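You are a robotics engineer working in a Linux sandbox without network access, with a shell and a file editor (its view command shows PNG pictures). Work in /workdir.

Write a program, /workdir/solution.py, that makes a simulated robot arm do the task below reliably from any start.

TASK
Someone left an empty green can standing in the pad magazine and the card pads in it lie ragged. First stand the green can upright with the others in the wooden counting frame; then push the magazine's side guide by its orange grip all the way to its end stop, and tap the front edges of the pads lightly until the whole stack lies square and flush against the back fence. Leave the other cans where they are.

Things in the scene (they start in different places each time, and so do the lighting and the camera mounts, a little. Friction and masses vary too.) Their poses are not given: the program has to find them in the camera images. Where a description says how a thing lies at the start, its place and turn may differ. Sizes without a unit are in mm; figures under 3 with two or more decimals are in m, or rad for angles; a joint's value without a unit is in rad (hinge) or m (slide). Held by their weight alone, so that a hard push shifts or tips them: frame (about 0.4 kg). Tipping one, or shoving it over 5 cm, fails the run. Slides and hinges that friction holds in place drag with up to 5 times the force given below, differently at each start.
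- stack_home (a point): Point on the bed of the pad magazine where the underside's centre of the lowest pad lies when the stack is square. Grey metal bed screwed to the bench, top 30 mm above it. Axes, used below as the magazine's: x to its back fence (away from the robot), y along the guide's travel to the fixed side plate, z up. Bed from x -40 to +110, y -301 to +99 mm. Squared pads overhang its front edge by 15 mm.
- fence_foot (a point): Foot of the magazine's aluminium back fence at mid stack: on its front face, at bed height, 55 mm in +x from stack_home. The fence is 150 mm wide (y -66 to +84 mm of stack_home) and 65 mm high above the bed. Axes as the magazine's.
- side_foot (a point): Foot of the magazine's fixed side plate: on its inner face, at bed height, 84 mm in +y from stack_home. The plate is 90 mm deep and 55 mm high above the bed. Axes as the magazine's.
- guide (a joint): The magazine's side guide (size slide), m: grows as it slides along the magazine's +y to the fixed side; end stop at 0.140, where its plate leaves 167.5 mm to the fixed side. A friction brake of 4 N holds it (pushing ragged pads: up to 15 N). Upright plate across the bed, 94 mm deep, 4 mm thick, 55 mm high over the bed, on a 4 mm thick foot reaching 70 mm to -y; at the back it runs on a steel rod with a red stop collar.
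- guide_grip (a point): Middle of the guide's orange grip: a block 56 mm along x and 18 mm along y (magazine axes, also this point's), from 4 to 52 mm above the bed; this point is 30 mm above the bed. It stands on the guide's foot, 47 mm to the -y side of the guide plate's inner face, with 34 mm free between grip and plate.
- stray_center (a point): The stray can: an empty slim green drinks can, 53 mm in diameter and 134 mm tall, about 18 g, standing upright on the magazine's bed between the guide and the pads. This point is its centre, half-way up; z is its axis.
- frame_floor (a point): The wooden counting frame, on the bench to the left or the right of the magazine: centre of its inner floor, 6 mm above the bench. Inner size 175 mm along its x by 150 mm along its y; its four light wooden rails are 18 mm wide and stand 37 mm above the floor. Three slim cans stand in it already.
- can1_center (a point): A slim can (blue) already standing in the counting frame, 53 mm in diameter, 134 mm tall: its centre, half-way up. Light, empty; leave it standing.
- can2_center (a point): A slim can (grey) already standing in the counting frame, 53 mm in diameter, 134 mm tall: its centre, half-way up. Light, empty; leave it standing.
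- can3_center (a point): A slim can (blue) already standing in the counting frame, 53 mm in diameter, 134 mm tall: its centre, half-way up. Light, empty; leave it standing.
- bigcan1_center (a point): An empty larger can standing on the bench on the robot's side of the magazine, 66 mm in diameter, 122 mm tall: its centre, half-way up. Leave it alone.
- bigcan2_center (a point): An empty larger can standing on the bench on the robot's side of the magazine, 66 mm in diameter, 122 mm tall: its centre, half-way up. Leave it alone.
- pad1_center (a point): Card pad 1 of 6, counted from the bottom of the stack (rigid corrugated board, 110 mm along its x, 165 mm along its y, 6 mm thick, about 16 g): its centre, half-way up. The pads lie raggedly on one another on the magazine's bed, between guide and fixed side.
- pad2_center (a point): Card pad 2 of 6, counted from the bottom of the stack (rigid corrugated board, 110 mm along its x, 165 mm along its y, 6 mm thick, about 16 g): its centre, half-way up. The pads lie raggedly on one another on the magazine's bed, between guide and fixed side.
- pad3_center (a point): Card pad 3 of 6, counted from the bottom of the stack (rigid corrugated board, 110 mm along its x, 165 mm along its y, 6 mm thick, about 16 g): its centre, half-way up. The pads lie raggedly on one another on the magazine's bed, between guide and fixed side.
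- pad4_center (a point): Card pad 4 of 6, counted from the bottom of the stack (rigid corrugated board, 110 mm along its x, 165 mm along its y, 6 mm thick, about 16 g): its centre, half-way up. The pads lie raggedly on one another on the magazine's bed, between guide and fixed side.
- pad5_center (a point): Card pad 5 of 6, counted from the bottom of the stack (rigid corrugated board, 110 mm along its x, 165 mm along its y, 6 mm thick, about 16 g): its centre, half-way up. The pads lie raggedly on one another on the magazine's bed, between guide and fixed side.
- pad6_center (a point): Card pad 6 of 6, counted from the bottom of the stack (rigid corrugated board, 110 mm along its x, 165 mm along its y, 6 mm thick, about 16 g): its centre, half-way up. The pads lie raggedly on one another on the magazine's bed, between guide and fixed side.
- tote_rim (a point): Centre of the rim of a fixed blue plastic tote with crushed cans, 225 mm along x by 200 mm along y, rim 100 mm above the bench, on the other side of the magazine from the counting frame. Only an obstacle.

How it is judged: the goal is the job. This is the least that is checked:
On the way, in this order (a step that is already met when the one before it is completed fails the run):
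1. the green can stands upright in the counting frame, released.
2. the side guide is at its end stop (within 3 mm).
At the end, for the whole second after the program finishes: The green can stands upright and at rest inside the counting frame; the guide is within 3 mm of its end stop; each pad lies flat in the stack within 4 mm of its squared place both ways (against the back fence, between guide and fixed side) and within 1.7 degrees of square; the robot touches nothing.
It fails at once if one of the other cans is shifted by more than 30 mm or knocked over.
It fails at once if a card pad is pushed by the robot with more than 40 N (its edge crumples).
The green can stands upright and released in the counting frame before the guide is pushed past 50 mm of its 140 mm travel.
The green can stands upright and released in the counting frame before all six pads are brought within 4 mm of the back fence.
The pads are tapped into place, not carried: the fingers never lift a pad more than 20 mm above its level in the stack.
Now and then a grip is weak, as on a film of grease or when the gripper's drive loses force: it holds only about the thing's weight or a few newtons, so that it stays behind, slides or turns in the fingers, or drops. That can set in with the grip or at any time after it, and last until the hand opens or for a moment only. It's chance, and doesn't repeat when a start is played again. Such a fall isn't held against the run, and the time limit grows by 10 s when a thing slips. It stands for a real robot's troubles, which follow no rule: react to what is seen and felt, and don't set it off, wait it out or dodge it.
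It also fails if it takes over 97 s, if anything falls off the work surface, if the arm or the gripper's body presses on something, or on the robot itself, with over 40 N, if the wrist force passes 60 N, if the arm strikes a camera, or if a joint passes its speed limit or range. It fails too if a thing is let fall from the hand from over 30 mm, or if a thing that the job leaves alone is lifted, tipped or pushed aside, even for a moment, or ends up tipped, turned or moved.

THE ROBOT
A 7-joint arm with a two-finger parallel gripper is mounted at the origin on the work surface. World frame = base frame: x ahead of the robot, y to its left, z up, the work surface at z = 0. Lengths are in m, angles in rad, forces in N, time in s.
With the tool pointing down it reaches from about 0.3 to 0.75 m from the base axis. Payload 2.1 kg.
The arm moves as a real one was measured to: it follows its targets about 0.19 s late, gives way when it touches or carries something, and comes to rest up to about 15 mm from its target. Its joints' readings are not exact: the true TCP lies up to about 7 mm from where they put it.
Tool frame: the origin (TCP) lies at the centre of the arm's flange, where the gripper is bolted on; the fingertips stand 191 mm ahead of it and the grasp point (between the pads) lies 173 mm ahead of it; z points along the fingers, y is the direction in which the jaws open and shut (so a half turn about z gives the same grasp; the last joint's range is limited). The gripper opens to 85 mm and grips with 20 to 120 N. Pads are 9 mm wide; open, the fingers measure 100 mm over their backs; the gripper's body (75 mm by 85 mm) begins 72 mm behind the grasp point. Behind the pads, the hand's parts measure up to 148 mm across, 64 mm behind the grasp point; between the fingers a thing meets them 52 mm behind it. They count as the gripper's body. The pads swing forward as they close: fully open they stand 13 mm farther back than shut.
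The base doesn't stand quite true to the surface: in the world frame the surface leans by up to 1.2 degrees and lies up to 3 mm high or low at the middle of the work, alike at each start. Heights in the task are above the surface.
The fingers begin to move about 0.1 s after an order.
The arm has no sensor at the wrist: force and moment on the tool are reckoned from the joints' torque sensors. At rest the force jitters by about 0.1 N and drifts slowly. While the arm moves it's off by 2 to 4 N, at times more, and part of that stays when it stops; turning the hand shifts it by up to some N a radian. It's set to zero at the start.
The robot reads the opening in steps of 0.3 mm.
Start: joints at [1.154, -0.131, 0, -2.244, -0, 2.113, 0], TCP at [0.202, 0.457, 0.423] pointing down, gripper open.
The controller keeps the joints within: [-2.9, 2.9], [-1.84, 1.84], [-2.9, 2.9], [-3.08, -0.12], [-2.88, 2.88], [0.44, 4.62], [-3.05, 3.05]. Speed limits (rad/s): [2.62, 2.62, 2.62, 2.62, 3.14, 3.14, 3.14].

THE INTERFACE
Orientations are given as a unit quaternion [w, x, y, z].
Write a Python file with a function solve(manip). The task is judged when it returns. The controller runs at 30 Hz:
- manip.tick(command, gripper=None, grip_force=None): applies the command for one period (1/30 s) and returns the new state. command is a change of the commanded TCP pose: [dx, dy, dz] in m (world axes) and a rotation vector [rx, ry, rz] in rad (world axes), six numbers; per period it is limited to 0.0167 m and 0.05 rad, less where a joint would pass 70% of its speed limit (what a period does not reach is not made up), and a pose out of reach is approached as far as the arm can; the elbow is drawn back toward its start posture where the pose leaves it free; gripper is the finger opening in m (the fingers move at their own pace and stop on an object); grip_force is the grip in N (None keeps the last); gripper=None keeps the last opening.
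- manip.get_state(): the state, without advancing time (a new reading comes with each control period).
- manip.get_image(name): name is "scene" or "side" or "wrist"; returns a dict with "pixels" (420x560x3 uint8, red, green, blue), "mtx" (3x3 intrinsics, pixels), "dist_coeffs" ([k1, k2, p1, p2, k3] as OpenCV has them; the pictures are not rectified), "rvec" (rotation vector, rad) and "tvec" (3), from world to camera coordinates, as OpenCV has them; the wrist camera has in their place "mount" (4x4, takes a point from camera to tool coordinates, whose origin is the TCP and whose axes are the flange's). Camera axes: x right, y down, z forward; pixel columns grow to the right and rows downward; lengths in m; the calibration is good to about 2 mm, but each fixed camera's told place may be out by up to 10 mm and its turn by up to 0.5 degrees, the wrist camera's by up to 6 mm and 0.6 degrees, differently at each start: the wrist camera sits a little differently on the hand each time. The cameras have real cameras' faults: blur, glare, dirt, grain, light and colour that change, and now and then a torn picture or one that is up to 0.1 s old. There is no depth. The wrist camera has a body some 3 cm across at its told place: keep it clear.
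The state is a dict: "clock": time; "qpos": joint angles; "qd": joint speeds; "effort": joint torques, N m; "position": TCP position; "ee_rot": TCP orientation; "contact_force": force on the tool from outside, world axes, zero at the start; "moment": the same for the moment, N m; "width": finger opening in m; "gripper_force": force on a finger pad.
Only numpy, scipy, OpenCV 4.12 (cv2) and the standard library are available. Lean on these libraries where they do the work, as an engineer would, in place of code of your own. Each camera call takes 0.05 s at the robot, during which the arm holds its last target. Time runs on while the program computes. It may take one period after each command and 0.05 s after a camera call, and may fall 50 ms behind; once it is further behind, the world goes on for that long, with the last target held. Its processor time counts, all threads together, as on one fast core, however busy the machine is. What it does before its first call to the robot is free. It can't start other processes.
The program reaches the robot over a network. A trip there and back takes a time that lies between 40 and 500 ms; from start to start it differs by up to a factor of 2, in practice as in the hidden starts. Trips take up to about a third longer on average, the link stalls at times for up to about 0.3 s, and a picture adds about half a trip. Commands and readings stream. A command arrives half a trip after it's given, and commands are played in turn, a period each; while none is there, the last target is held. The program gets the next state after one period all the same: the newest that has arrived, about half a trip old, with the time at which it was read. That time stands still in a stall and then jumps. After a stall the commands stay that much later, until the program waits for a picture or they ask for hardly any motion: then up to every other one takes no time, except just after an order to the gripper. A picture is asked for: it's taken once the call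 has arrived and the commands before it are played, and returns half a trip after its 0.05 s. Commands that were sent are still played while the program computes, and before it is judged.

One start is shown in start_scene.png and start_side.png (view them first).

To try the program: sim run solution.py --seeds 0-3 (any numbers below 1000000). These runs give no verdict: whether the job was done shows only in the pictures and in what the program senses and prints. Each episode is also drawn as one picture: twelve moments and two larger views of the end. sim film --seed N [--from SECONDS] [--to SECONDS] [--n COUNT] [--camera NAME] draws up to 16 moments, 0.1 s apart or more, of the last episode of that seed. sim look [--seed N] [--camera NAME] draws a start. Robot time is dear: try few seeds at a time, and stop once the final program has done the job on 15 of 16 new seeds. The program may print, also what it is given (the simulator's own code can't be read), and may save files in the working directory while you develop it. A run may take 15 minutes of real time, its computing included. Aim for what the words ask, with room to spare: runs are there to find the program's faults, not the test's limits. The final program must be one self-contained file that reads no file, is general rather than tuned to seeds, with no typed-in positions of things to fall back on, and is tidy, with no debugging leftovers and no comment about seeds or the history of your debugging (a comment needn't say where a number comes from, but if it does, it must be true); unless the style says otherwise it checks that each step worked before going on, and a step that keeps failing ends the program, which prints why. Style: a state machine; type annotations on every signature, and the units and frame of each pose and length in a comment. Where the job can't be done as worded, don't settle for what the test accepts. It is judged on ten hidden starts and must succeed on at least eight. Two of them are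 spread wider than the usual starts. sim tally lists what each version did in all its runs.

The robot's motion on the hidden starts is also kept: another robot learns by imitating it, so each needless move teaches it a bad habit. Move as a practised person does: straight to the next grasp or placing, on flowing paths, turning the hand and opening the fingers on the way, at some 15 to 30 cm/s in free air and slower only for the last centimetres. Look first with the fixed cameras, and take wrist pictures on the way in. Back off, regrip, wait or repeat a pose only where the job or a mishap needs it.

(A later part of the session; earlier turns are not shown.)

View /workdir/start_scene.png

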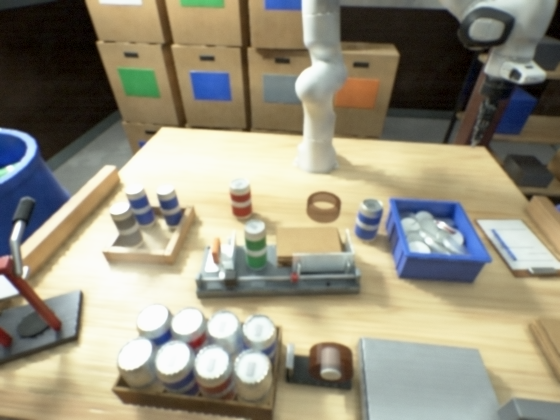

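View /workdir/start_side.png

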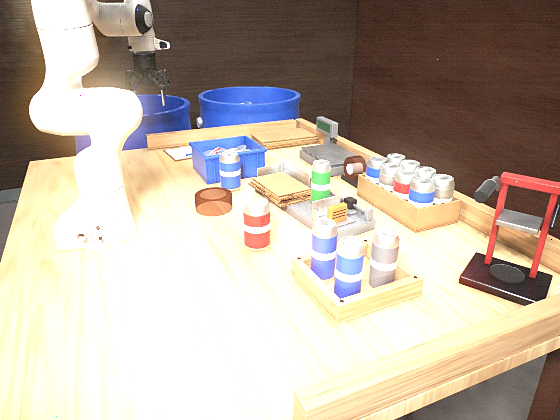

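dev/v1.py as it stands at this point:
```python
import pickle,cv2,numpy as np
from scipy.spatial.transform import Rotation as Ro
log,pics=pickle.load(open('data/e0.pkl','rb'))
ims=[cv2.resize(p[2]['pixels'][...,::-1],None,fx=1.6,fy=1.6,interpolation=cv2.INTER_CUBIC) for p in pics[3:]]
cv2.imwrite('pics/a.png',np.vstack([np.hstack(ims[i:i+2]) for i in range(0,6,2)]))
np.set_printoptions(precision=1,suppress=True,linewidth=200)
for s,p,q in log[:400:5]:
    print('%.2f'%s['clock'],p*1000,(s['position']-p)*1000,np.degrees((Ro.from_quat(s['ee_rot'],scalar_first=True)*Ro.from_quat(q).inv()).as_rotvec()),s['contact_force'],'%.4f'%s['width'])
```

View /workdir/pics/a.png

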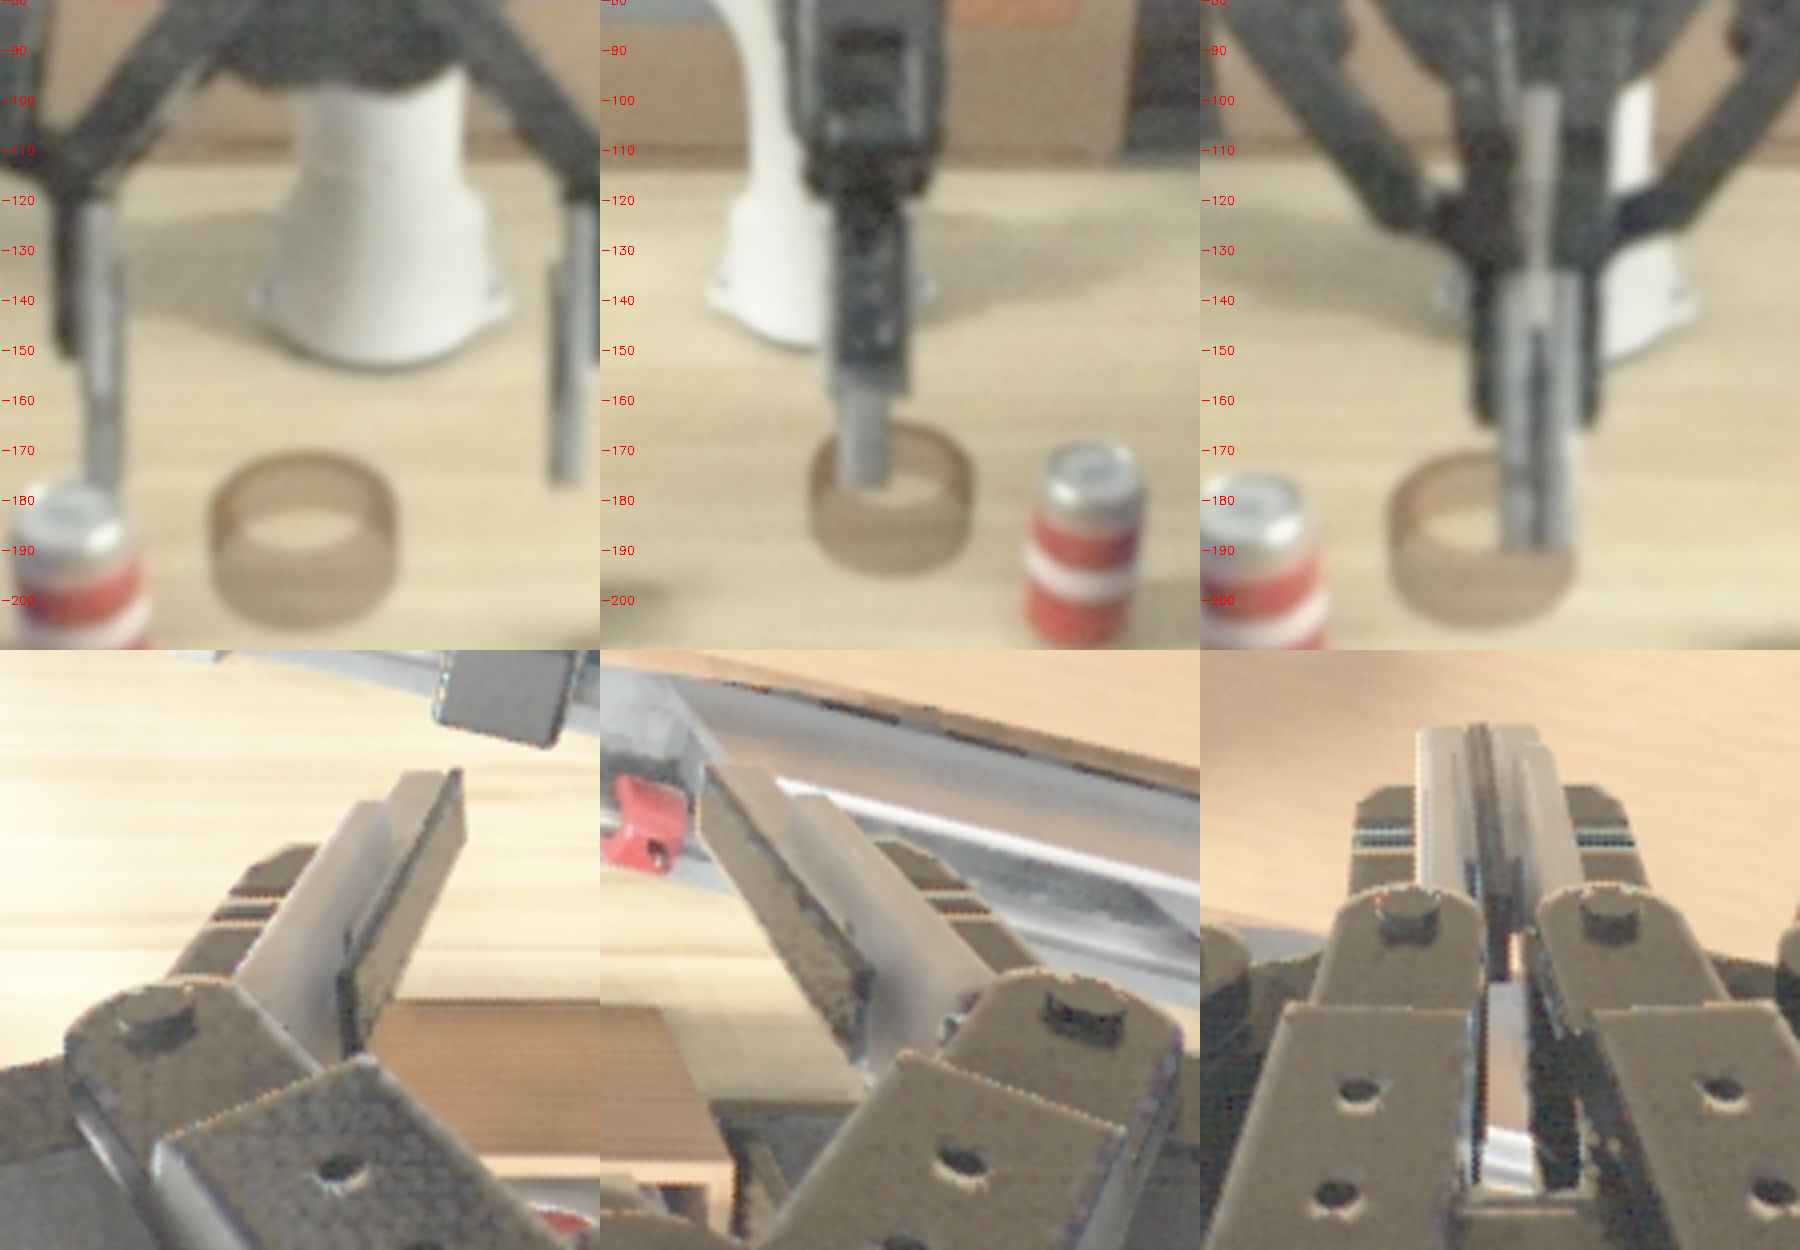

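```bash
cd /workdir; cat > dev/cm.py <<'E'
import pickle,glob,cv2,numpy as np
from scipy.spatial.transform import Rotation as Ro
np.set_printoptions(precision=4,suppress=True,linewidth=200)
def ext(im,s=None):
    if 'mount' in im:
        T=np.eye(4);T[:3,:3]=Ro.from_quat(s['ee_rot'],scalar_first=True).as_matrix();T[:3,3]=s['position'];T=T@np.array(im['mount']);return T[:3,:3].T,T[:3,3]
    R=cv2.Rodrigues(np.array(im['rvec']))[0];return R,-R.T@np.array(im['tvec'])
def proj(im,P,s=None):
    R,c=ext(im,s);P=np.asarray(P,float)
    return cv2.projectPoints((P.reshape(-1,3)-c)@R.T,np.zeros(3),np.zeros(3),np.array(im['mtx']),np.array(im['dist_coeffs']))[0].reshape(*P.shape[:-1],2)
def samp(im,P,s=None):
    uv=proj(im,P,s).astype(np.float32);return cv2.remap(im['pixels'][...,::-1].copy(),uv[...,0],uv[...,1],cv2.INTER_CUBIC)
def ray(im,uv,z,s=None):
    R,c=ext(im,s);n=cv2.undistortPoints(np.array([[uv]],float),np.array(im['mtx']),np.array(im['dist_coeffs']))[0,0];d=R.T@np.r_[n,1];return c+d*(z-c[2])/d[2]
def grid(ims,n):
    ims=list(ims)
    while len(ims)%n: ims.append(ims[0]*0)
    return np.vstack([np.hstack(ims[i:i+n]) for i in range(0,len(ims),n)])
G=[pickle.load(open(f,'rb')) for f in sorted(glob.glob('/workdir/data/g*.pkl'))]
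E
cat > dev/v3.py <<'E'
from cm import *
cv2.imwrite('pics/a.png',grid([d['wrist']['pixels'][200:,:,::-1] for d in G],3))
log,pics=pickle.load(open('data/e0.pkl','rb'))
_,_,im,s=pics[3]
can=ray(im,(464/1.6,362/1.6),0.164,s);print('can',can)
for n,uv,z in (('bedFL',(256,139),.03),('bedF',(585,224),.03),('bedBL',(199,385),.03),('collar',(594,452),.055),('grip',(270,232),.082)): print(n,ray(im,np.array(uv)/1.6,z,s))
_,_,im,s=pics[4]
for n,uv,z in (('c1',(1199,404),.14),('c2',(1379,406),.14),('c3',(1221,547),.14),('s1',(1162,297),.043),('s2',(1434,278),.043),('s3',(1442,539),.043)): print(n,ray(im,(np.array(uv)-(896,0))/1.6,z,s))
out=[]
for k,(i,uv) in enumerate(((2,(388,578-480)),(2,(529,738-480)),(1,(1348-760,297)))):
    im=G[i]['side'];z0=.03 if k==0 else .006
    p=ray(im,np.array(uv)/2+(120,110),z0+.134);R,c=ext(im);d=(c-p)*[1,1,0];d/=np.linalg.norm(d);t=np.array([-d[1],d[0],0])
    zz,aa=np.mgrid[.16:-.02:-.0002,-.05:.05:.0002]
    o=samp(im,p*[1,1,0]+d*.0265+aa[...,None]*t+(zz+z0)[...,None]*[0,0,1])
    for r in range(0,900,50): cv2.putText(o,'-%d'%(160-r/5),(0,r+4),0,0.4,(0,0,255))
    out.append(o)
cv2.imwrite('pics/b.png',np.hstack(out))
E
python3 dev/v3.py
```

View /workdir/pics/a.png

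View /workdir/pics/b.png

```text
can [ 0.5856 -0.1539  0.164 ]
bedFL [ 0.4951 -0.2694  0.03  ]
bedF [ 0.5417 -0.0794  0.03  ]
bedBL [ 0.643 -0.317  0.03 ]
collar [ 0.6759 -0.0711  0.055 ]
grip [ 0.5427 -0.2502  0.082 ]
c1 [ 0.4392 -0.5019  0.14  ]
c2 [ 0.4408 -0.4155  0.14  ]
c3 [ 0.5172 -0.4957  0.14  ]
s1 [ 0.4058 -0.5454  0.043 ]
s2 [ 0.395  -0.3762  0.043 ]
s3 [ 0.578  -0.3651  0.043 ]
```

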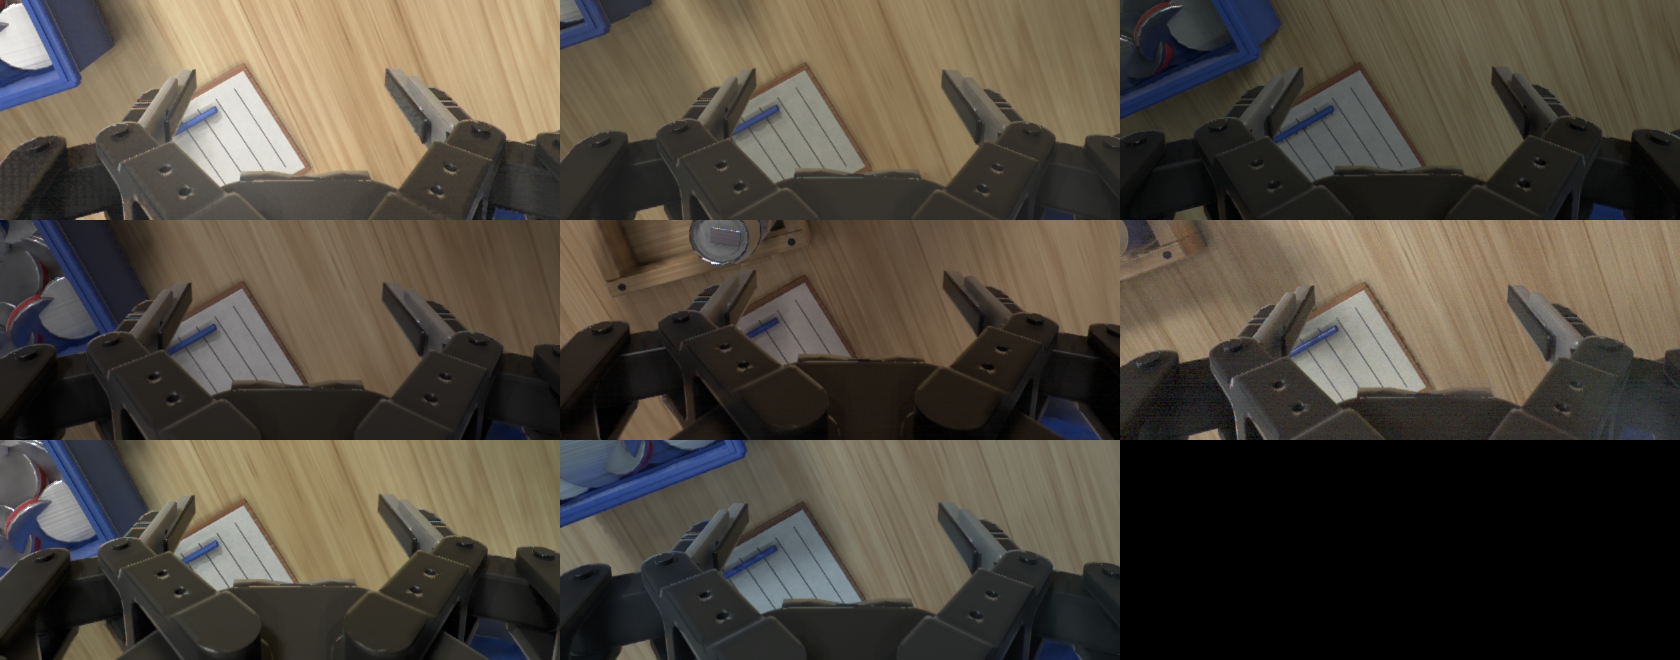

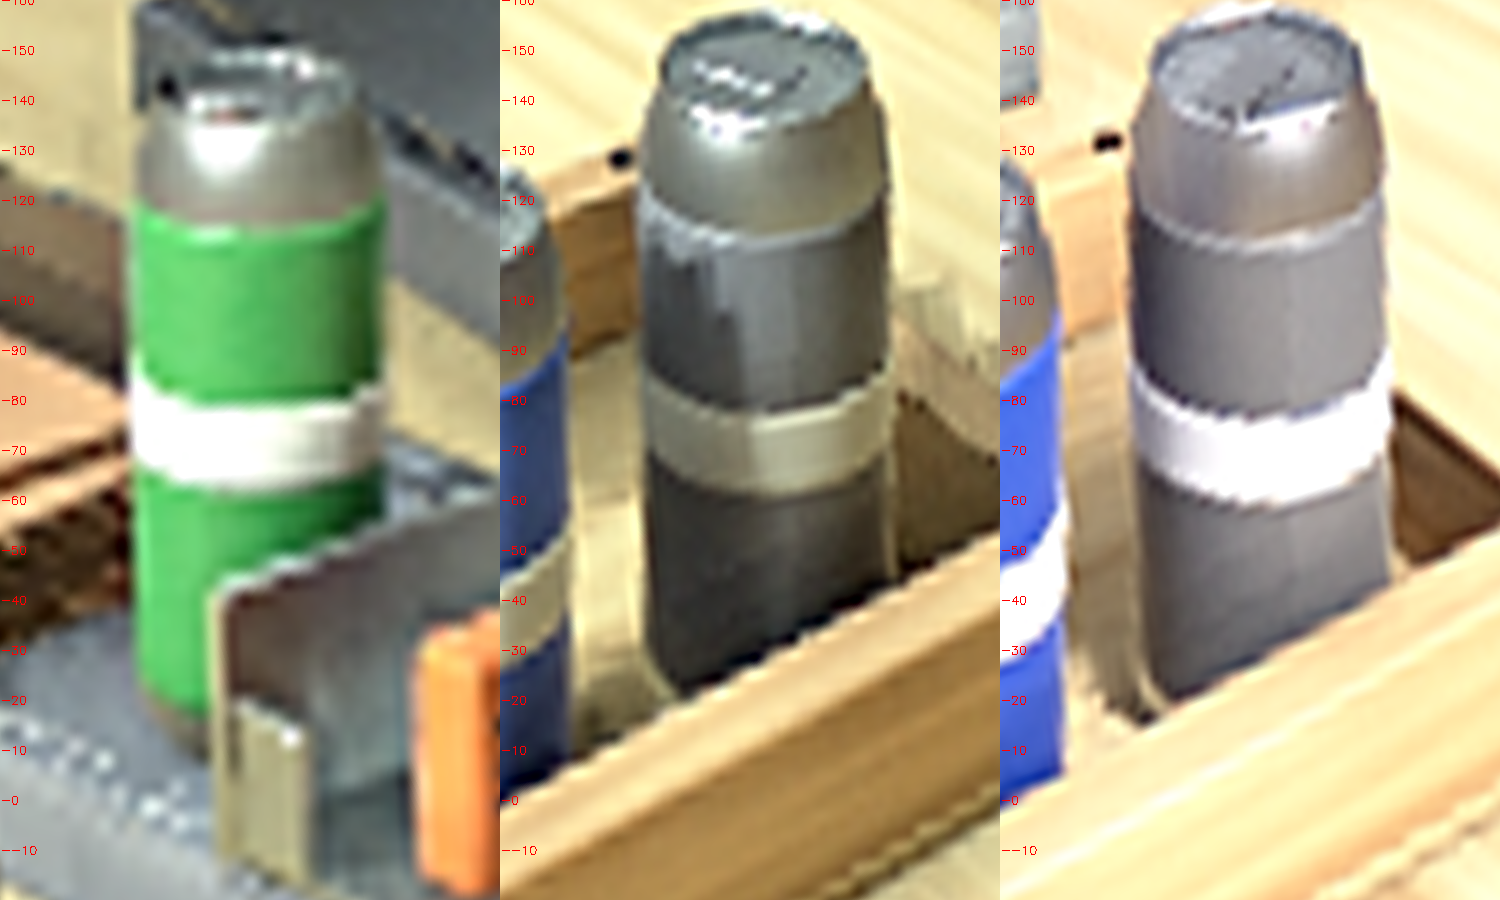

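```bash
cd /workdir; cat > dev/v4.py <<'E'
from cm import *
out=[]
for i in (0,2,4):
    im=G[i]['wrist'];s=dict(position=np.zeros(3),ee_rot=[1,0,0,0])
    u=cv2.undistort(im['pixels'][...,::-1].copy(),np.array(im['mtx']),np.array(im['dist_coeffs']))
    u=(255*np.clip(u/np.percentile(u,95),0,1)**.7).astype(np.uint8)
    im=dict(im,dist_coeffs=np.zeros(5));k=4
    o=cv2.resize(u[235:400,60:510],None,fx=k,fy=k,interpolation=cv2.INTER_CUBIC)
    for sg in(-1,1):
        for pl in ([(4.5,42.65,132),(4.5,42.65,178),(-4.5,42.65,178),(-4.5,50,178),(-4.5,50,160),(-7.5,50,160),(-7.5,50,125)],):
            uv=(proj(im,np.array(pl)*[1,sg,1]/1000,s)+.5-(60,235))*k-.5
            cv2.polylines(o,[np.int32(uv)],False,(0,0,255),1)
    out.append(o)
cv2.imwrite('pics/a.png',np.vstack(out))
E
python3 dev/v4.py
```

View /workdir/pics/a.png

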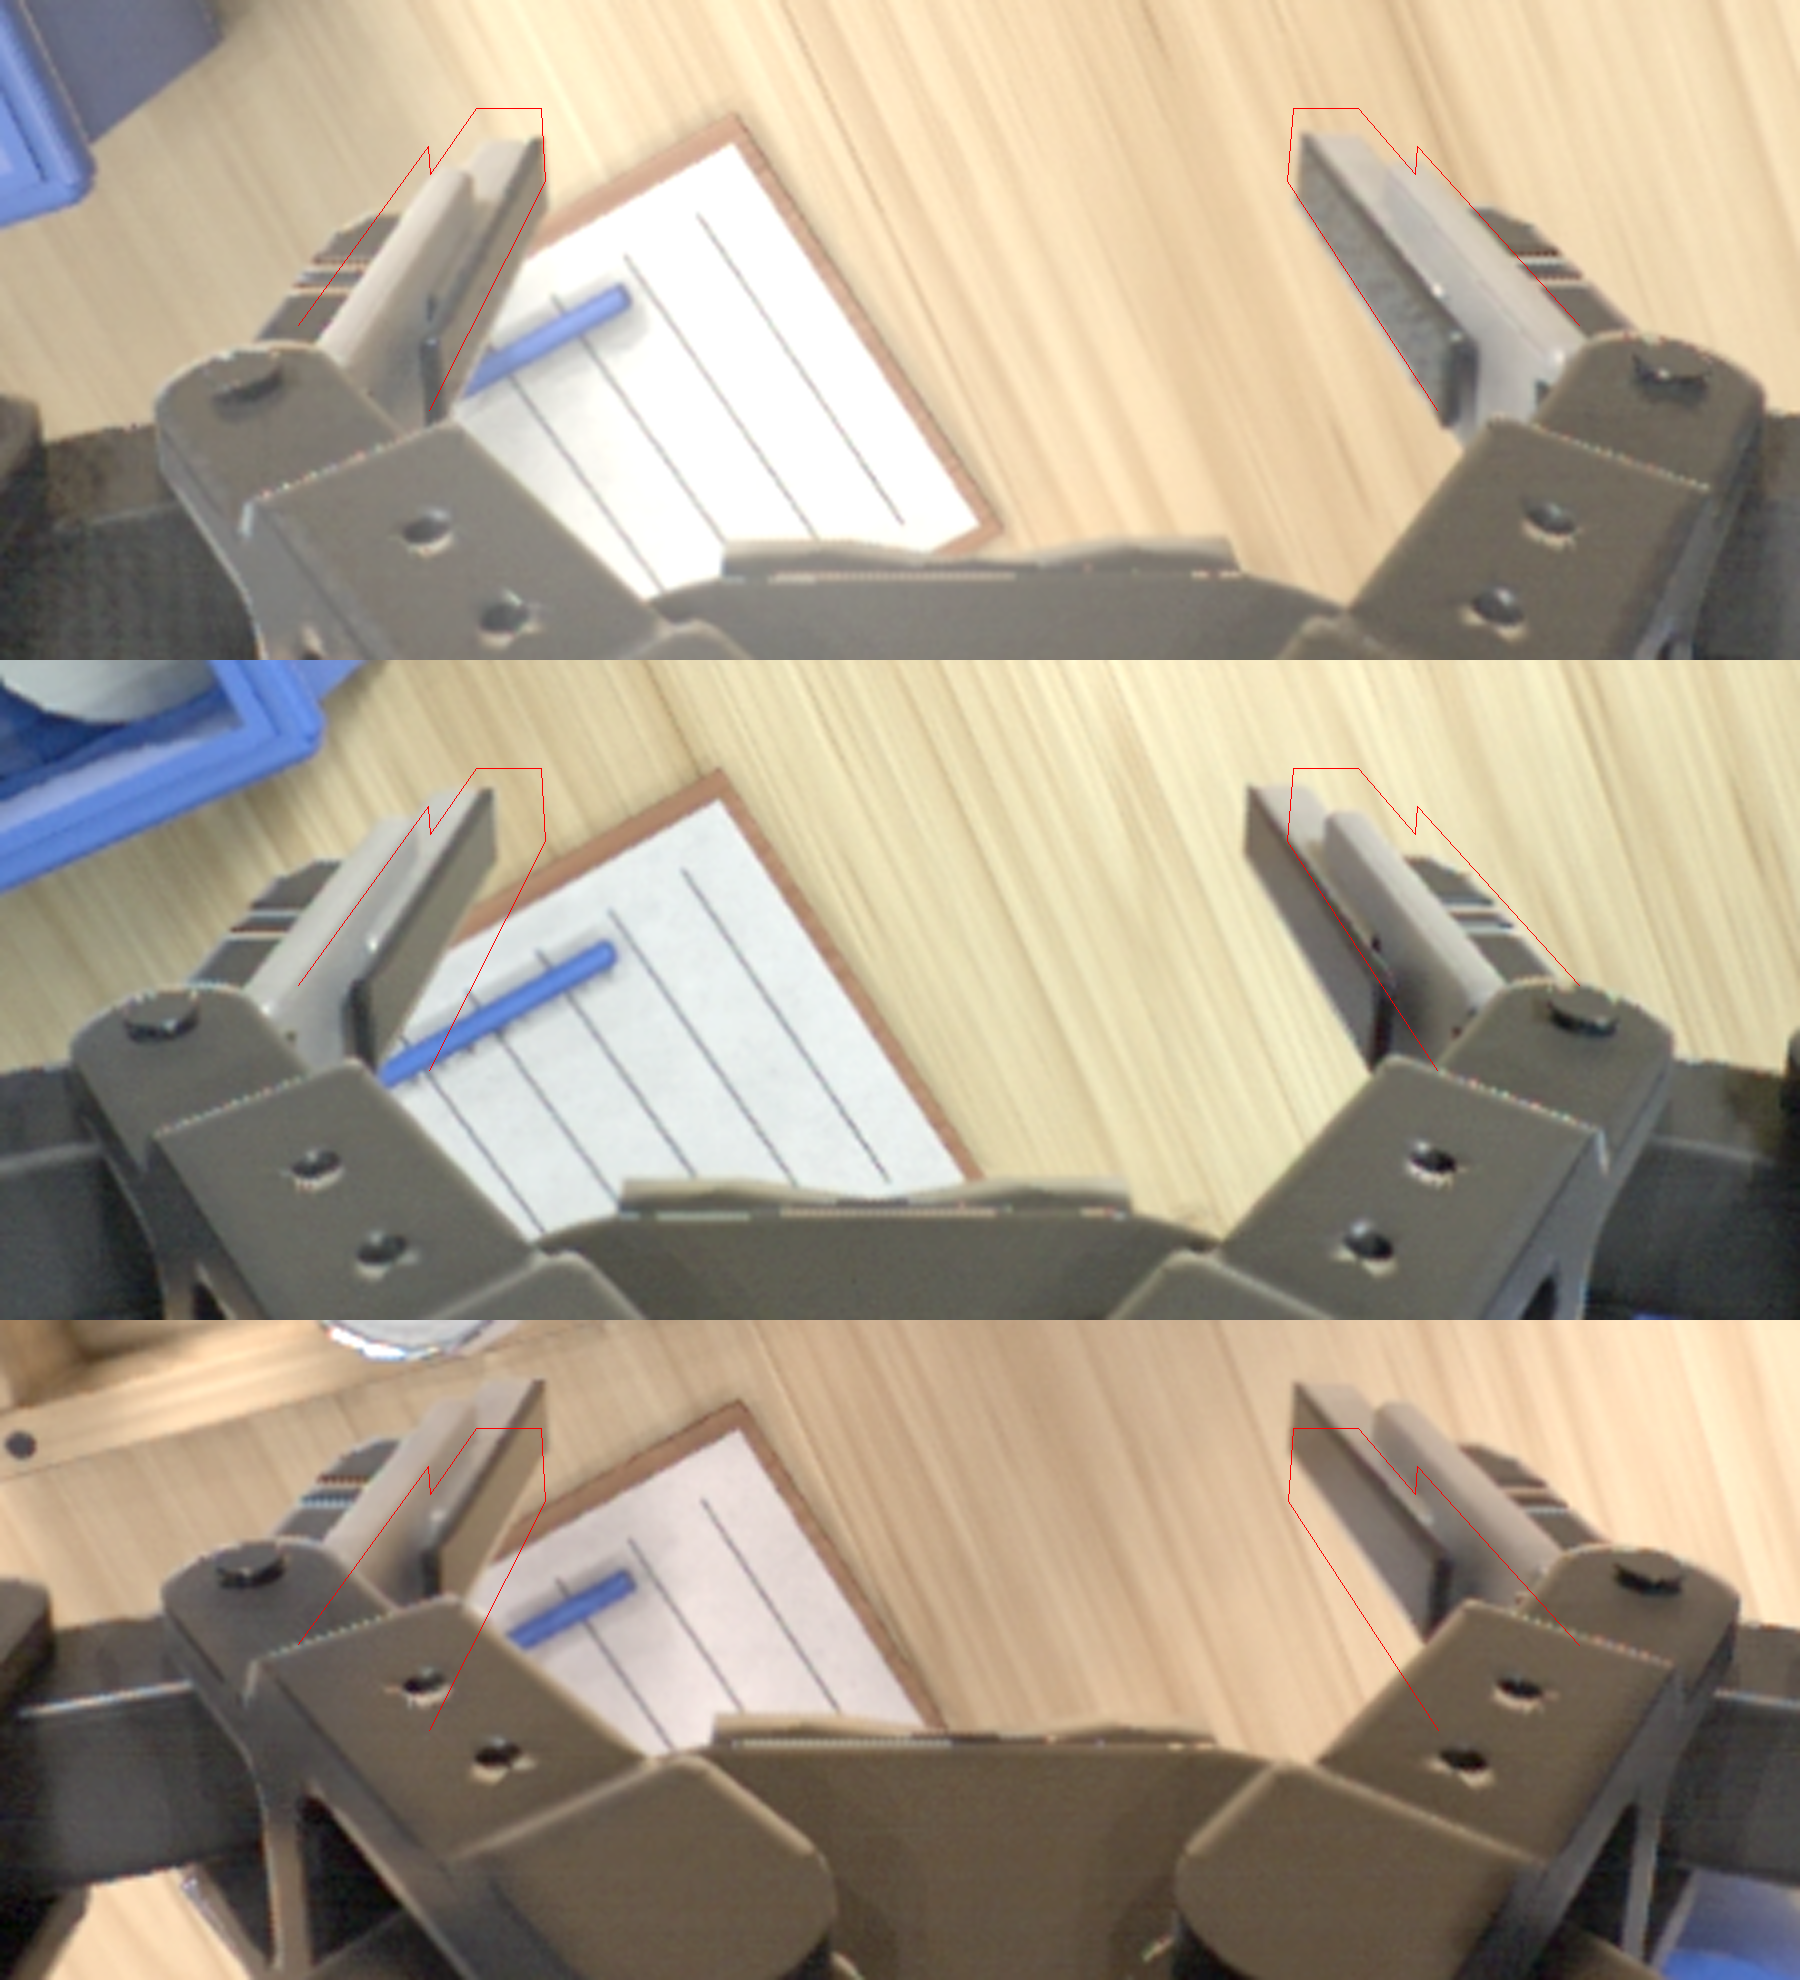

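```bash
cd /workdir; cat > dev/vis.py <<'E'
from __future__ import annotations
import itertools
from dataclasses import dataclass
from typing import Any, Callable
import cv2
import numpy as np
from scipy.optimize import least_squares
from scipy.spatial.transform import Rotation

Array = np.ndarray
MM = 1e-3
BED_Z = 0.030; FLOOR_Z=0.006; CAN_R=0.0265; CAN_H=0.134

def pose(position, turn):
    m=np.eye(4); m[:3,:3]=Rotation.from_rotvec(turn).as_matrix(); m[:3,3]=position; return m
def flat_pose(x,y,z,yaw): return pose((x,y,z),(0,0,yaw))
def apply(m,p): return np.asarray(p)@m[:3,:3].T+m[:3,3]

class View:
    def __init__(self, image, camera):
        self.mtx=np.array(image['mtx'],float)
        pixels=cv2.undistort(np.ascontiguousarray(image['pixels']),self.mtx,np.array(image['dist_coeffs'],float))
        self.pixels=pixels
        rgb=cv2.GaussianBlur(pixels.astype(np.float32),(0,0),0.8)
        self.log=np.log(rgb+0.08*float(rgb.mean())+2.0)
        self.camera=camera
    def project(self,points):
        local=(points-self.camera[:3,3])@self.camera[:3,:3]
        return local[...,:2]/np.maximum(local[...,2:],1e-3)*self.mtx[0,0]+self.mtx[:2,2]
    def at(self,uv):
        flat=uv.reshape(-1,uv.shape[-2],2).astype(np.float32)
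        return cv2.remap(self.log,flat,None,cv2.INTER_LINEAR,borderMode=cv2.BORDER_REPLICATE).reshape(*uv.shape[:-1],3)
    def plane(self,corner,step,shape):
        """rows along corner x, columns along corner y"""
        m=np.linalg.inv(self.camera)@corner
        h=self.mtx@np.column_stack([m[:3,1]*step,m[:3,0]*step,m[:3,3]])
        return cv2.warpPerspective(self.log,h,shape[::-1],flags=cv2.INTER_LINEAR|cv2.WARP_INVERSE_MAP,borderMode=cv2.BORDER_REPLICATE)

def fixed_view(image):
    return View(image,np.linalg.inv(pose(np.ravel(image['tvec']),np.ravel(image['rvec']))))

def green(c): return c[...,1]-np.maximum(c[...,0],c[...,2])
def blue(c): return c[...,2]-np.maximum(c[...,0],c[...,1])
def red(c): return c[...,0]-np.maximum(c[...,1],c[...,2])
def warm(c): return c[...,0]-c[...,2]
def bright(c): return (c[...,0]+c[...,1]+c[...,2])/3
def contrast(d): return np.hypot(bright(d),1.5*warm(d))
def edge_x(c): return np.minimum(contrast(cv2.Sobel(c,-1,0,1,scale=0.25)),0.3)
def edge_y(c): return np.minimum(contrast(cv2.Sobel(c,-1,1,0,scale=0.25)),0.3)

def scan(view,patches,centre,reach,yaws,step):
    """patch: (feature, weight, z, x0,x1,y0,y1) mm"""
    n=int(reach/step); best=(-np.inf,None)
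    boxes=np.round(np.array([p[3:] for p in patches])*MM/step).astype(int)
    lo=boxes[:,[0,2]].min(0)-n-1; shape=tuple(boxes[:,[1,3]].max(0)+n+2-lo)
    for yaw in yaws:
        base=flat_pose(*centre,yaw); planes={}; sums={}; total=np.zeros((2*n+1,2*n+1))
        for (feature,weight,z,*_),box in zip(patches,boxes):
            if z not in planes: planes[z]=view.plane(base@flat_pose(*(lo*step),z*MM,0),step,shape)
            if (feature,z) not in sums: sums[feature,z]=cv2.integral(feature(planes[z]))
            s=sums[feature,z]; r0,r1,c0,c1=box-lo[[0,0,1,1]]-n+[0,1,0,1]; w=2*n+1
            total+=weight*(s[r1:r1+w,c1:c1+w]-s[r0:r0+w,c1:c1+w]-s[r1:r1+w,c0:c0+w]+s[r0:r0+w,c0:c0+w])/((r1-r0)*(c1-c0))
        i,j=np.unravel_index(total.argmax(),total.shape)
        if total[i,j]>best[0]: best=(total[i,j],base@flat_pose((i-n)*step,(j-n)*step,0,0))
    return best

def can_side(view,feet,heights):
    """mean log colour of camera-facing side at heights; feet (...,3) -> (len(heights),...,3)"""
    toward=view.camera[:3,3]-feet; a=np.arctan2(toward[...,1],toward[...,0])
    out=np.zeros((len(heights),*feet.shape),np.float32)
    for turn in (-0.7,0,0.7):
        side=feet+CAN_R*np.stack([np.cos(a+turn),np.sin(a+turn),0*a],-1)
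        for k,h in enumerate(heights): out[k]+=view.at(view.project(side+[0,0,h]))/3
    return out

def can_score(view,feet,colour):
    low,band,up1,up2,neck=colour(can_side(view,feet,(0.045,0.0675,0.086,0.102,0.122)))
    return np.minimum(np.minimum(up1,up2),0.5)+np.minimum(up1-band,0.5)*0.5+np.minimum(up2-neck,0.5)*0.5+0.3*np.minimum(low,0.5)-np.maximum(np.maximum(band,neck),0)

def floor_grid(x0,x1,y0,y1,z,step):
    x,y=np.meshgrid(np.arange(x0,x1,step),np.arange(y0,y1,step),indexing='ij'); return np.stack([x,y,np.full_like(x,z)],-1)

def outline(corners,spacing=4.0):
    """mm polyline -> (n,2,3) short segments m"""
    c=np.array(corners,float); out=[]
    for a,b in zip(c[:-1],c[1:]):
        pts=np.linspace(a,b,max(2,int(np.linalg.norm(b-a)/spacing)+1)); out.append(np.stack([pts[:-1],pts[1:]],1))
    return np.concatenate(out)*MM

def edge_normals(view,segments):
    uv=view.project(segments); t=uv[...,1,:]-uv[...,0,:]; t/=np.linalg.norm(t,axis=-1,keepdims=True)+1e-9
    return uv.mean(-2),np.stack([-t[...,1],t[...,0]],-1)

def edge_score(view,segments,response):
    mid,normal=edge_normals(view,segments)
    return np.clip(response(view.at(mid+1.5*normal)-view.at(mid-1.5*normal)),-0.3,0.3).mean(-1)

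def fit_edges(view,model,start,spread,response,reaches=(5,3,2)):
    x=np.array(start,float); spread=np.array(spread)
    for reach in reaches:
        mid,normal=edge_normals(view,model(x))
        offs=np.arange(-reach-1,reach+1.01,0.5)
        prof=view.at(mid[:,None]+offs[:,None]*normal[:,None])
        r=response(prof[:,2:]-prof[:,:-2]); offs=offs[1:-1]
        peak=(r[:,1:-1]>=r[:,:-2])&(r[:,1:-1]>r[:,2:])
        k=(r[:,1:-1]*peak*np.exp(-0.5*(offs[1:-1]/reach)**2)).argmax(1)+1; i=np.arange(len(k))
        a,b,c=r[i,k-1],r[i,k],r[i,k+1]
        inside=((mid>6)&(mid<np.array(view.log.shape[1::-1])-6)).all(1)
        w=np.clip((b-0.015)/0.05,0,1)*peak[i,k-1]*inside
        found=mid+normal*(offs[k]+np.clip(0.25*(c-a)/np.maximum(2*b-a-c,1e-6),-.5,.5))[:,None]
        def miss(p): return ((view.project(model(p)).mean(1)-found)*normal).sum(1)
        x=least_squares(lambda p:np.r_[w*miss(p),0.5*(p-start)/spread],x,x_scale=spread,loss='cauchy',f_scale=0.2*reach+0.2,max_nfev=8).x
    return x,float(((np.abs(miss(x))<1.0)&(w>0.3)).sum()/max(inside.sum(),1))

HALF=[[(4.5,42.65,134),(4.5,42.65,178)],[(4.5,42.65,178),(0,42.65,178),(-4.5,42.65,178)]]
def finger_edges(H):
    one=np.concatenate([outline(p,1.5) for p in H]); return np.concatenate([one,(one*[1,-1,1])[:,::-1]])
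def darker(d): return -bright(d)
def calibrate(image,H=HALF):
    told=np.array(image['mount'],float); view=View(image,told); E=finger_edges(H)
    shifts=np.array(list(itertools.product(np.arange(-7,7.1,.7),np.arange(-7,7.1,.7),(-4,-2,0,2,4))))*MM
    sc=edge_score(view,E[::2]-shifts[:,None,None],darker); s=shifts[sc.argmax()]
    def mount(p): m=pose(told[:3,3]+p[:3],p[3:]); m[:3,:3]=m[:3,:3]@told[:3,:3]; return m
    model=lambda p:apply(told@np.linalg.inv(mount(p)),E)
    x,q=fit_edges(view,model,np.r_[s,0,0,0],[.004]*3+[.003]*3,darker,(3,2))
    return mount(x),x,q,view,model(x)

def draw(view,segs,k=2,col=(0,0,255),img=None):
    if img is None:
        u=view.pixels[...,::-1]; img=cv2.resize((255*np.clip(u/np.percentile(u,98),0,1)**.8).astype(np.uint8),None,fx=k,fy=k,interpolation=cv2.INTER_CUBIC)
    for a,b in (view.project(segs)+.5)*k-.5: cv2.line(img,tuple(np.int32(a*8)),tuple(np.int32(b*8)),col,1,cv2.LINE_AA,3)
    return img
E
cat > dev/t1.py <<'E'
from cm import *; from vis import *; import time
out=[]
for d in G:
    t=time.time();m,x,q,v,E=calibrate(d['wrist']);print(x[:3]*1000,np.degrees(x[3:]),q,time.time()-t)
    out.append(draw(v,E)[480:800,120:1020])
    if d is G[2]:
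        im=dict(d['wrist'],mount=m,dist_coeffs=np.zeros(5));s=dict(position=np.zeros(3),ee_rot=[1,0,0,0])
        for uv,X in (((375,1080),-19.5),((520,1235),-19.5),((1375,1075),-19.5),((1230,1235),-19.5),((265,890),-7.5),((190,980),-7.5),((1480,880),-7.5),((1570,975),-7.5)):
            u=(np.array(uv)-(0,660))/4+(60,235);c=m[:3,3];dd=m[:3,:3]@np.linalg.solve(v.mtx,np.r_[u,1]);print('   ',1000*(c+dd*(X/1000-c[0])/dd[0]))
cv2.imwrite('pics/a.png',grid(out,2))
log,pics=pickle.load(open('data/e0.pkl','rb'))
m=calibrate(pics[2][2])[0]
_,_,im,s=pics[3]; im=dict(im,mount=m)
a=ray(im,np.array((256,139))/1.6,.03,s);b=ray(im,np.array((585,224))/1.6,.03,s);yaw=np.arctan2(*(b-a)[1::-1])-np.pi/2
M=flat_pose(*a,yaw)@flat_pose(.04,.301,0,0);print(M[:3,3],np.degrees(yaw))
out=[]
for z in (0,.025,.052):
    P=floor_grid(-.1,.14,-.33,.12,z,.0004);o=samp(im,apply(M,P),s)
    for r in range(0,600,50): cv2.putText(o,'-%d'%(-100+r*.4),(0,r+4),0,0.4,(0,0,255))
    for r in range(25,1125,50): cv2.putText(o,'|%d'%(-330+r*.4),(r-2,12),0,0.4,(0,0,255))
    out.append(o)
cv2.imwrite('pics/b.png',np.vstack(out))
E
python3 dev/t1.py
```

View /workdir/pics/a.png

View /workdir/pics/b.png

```text
[ 8.0654  2.7048 -0.1273] [ 0.9093 -0.0674  0.005 ] 0.7714285714285715 0.039876461029052734
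[6.4438 0.488  0.0088] [0.4363 0.071  0.0029] 0.8142857142857143 0.03511977195739746
[ 2.4699  5.7427 -7.591 ] [ 0.1254 -0.0847  0.0064] 0.5142857142857142 0.0353240966796875
    [-19.5     37.0641  82.466 ]
    [-19.5     26.7004  70.4127]
    [-19.5    -15.8106  82.8043]
    [-19.5     -5.1102  70.3381]
    [ -7.5     62.3425 129.0733]
    [ -7.5     62.0854 114.0731]
    [ -7.5    -42.0193 130.7588]
    [ -7.5    -42.2893 114.5811]
[ 4.0375 -2.7522 -8.0917] [ 1.0073  0.0457 -0.0056] 0.4142857142857143 0.03396439552307129
[ 6.6437  7.9003 -2.064 ] [ 0.1358 -0.1314  0.0022] 0.45714285714285713 0.03310561180114746
[3.026  7.4828 2.3592] [ 0.0708 -0.2128  0.0005] 0.4714285714285714 0.030686378479003906
[ 2.6992  6.8101 -9.3912] [ 0.0387 -0.0353  0.0123] 0.42857142857142855 0.03139066696166992
[ 3.3832  5.2518 -3.7239] [ 0.9605 -0.0112  0.012 ] 0.44285714285714284 0.032257080078125
[0.6134 0.0167 0.03  ] -13.784387450548014
```

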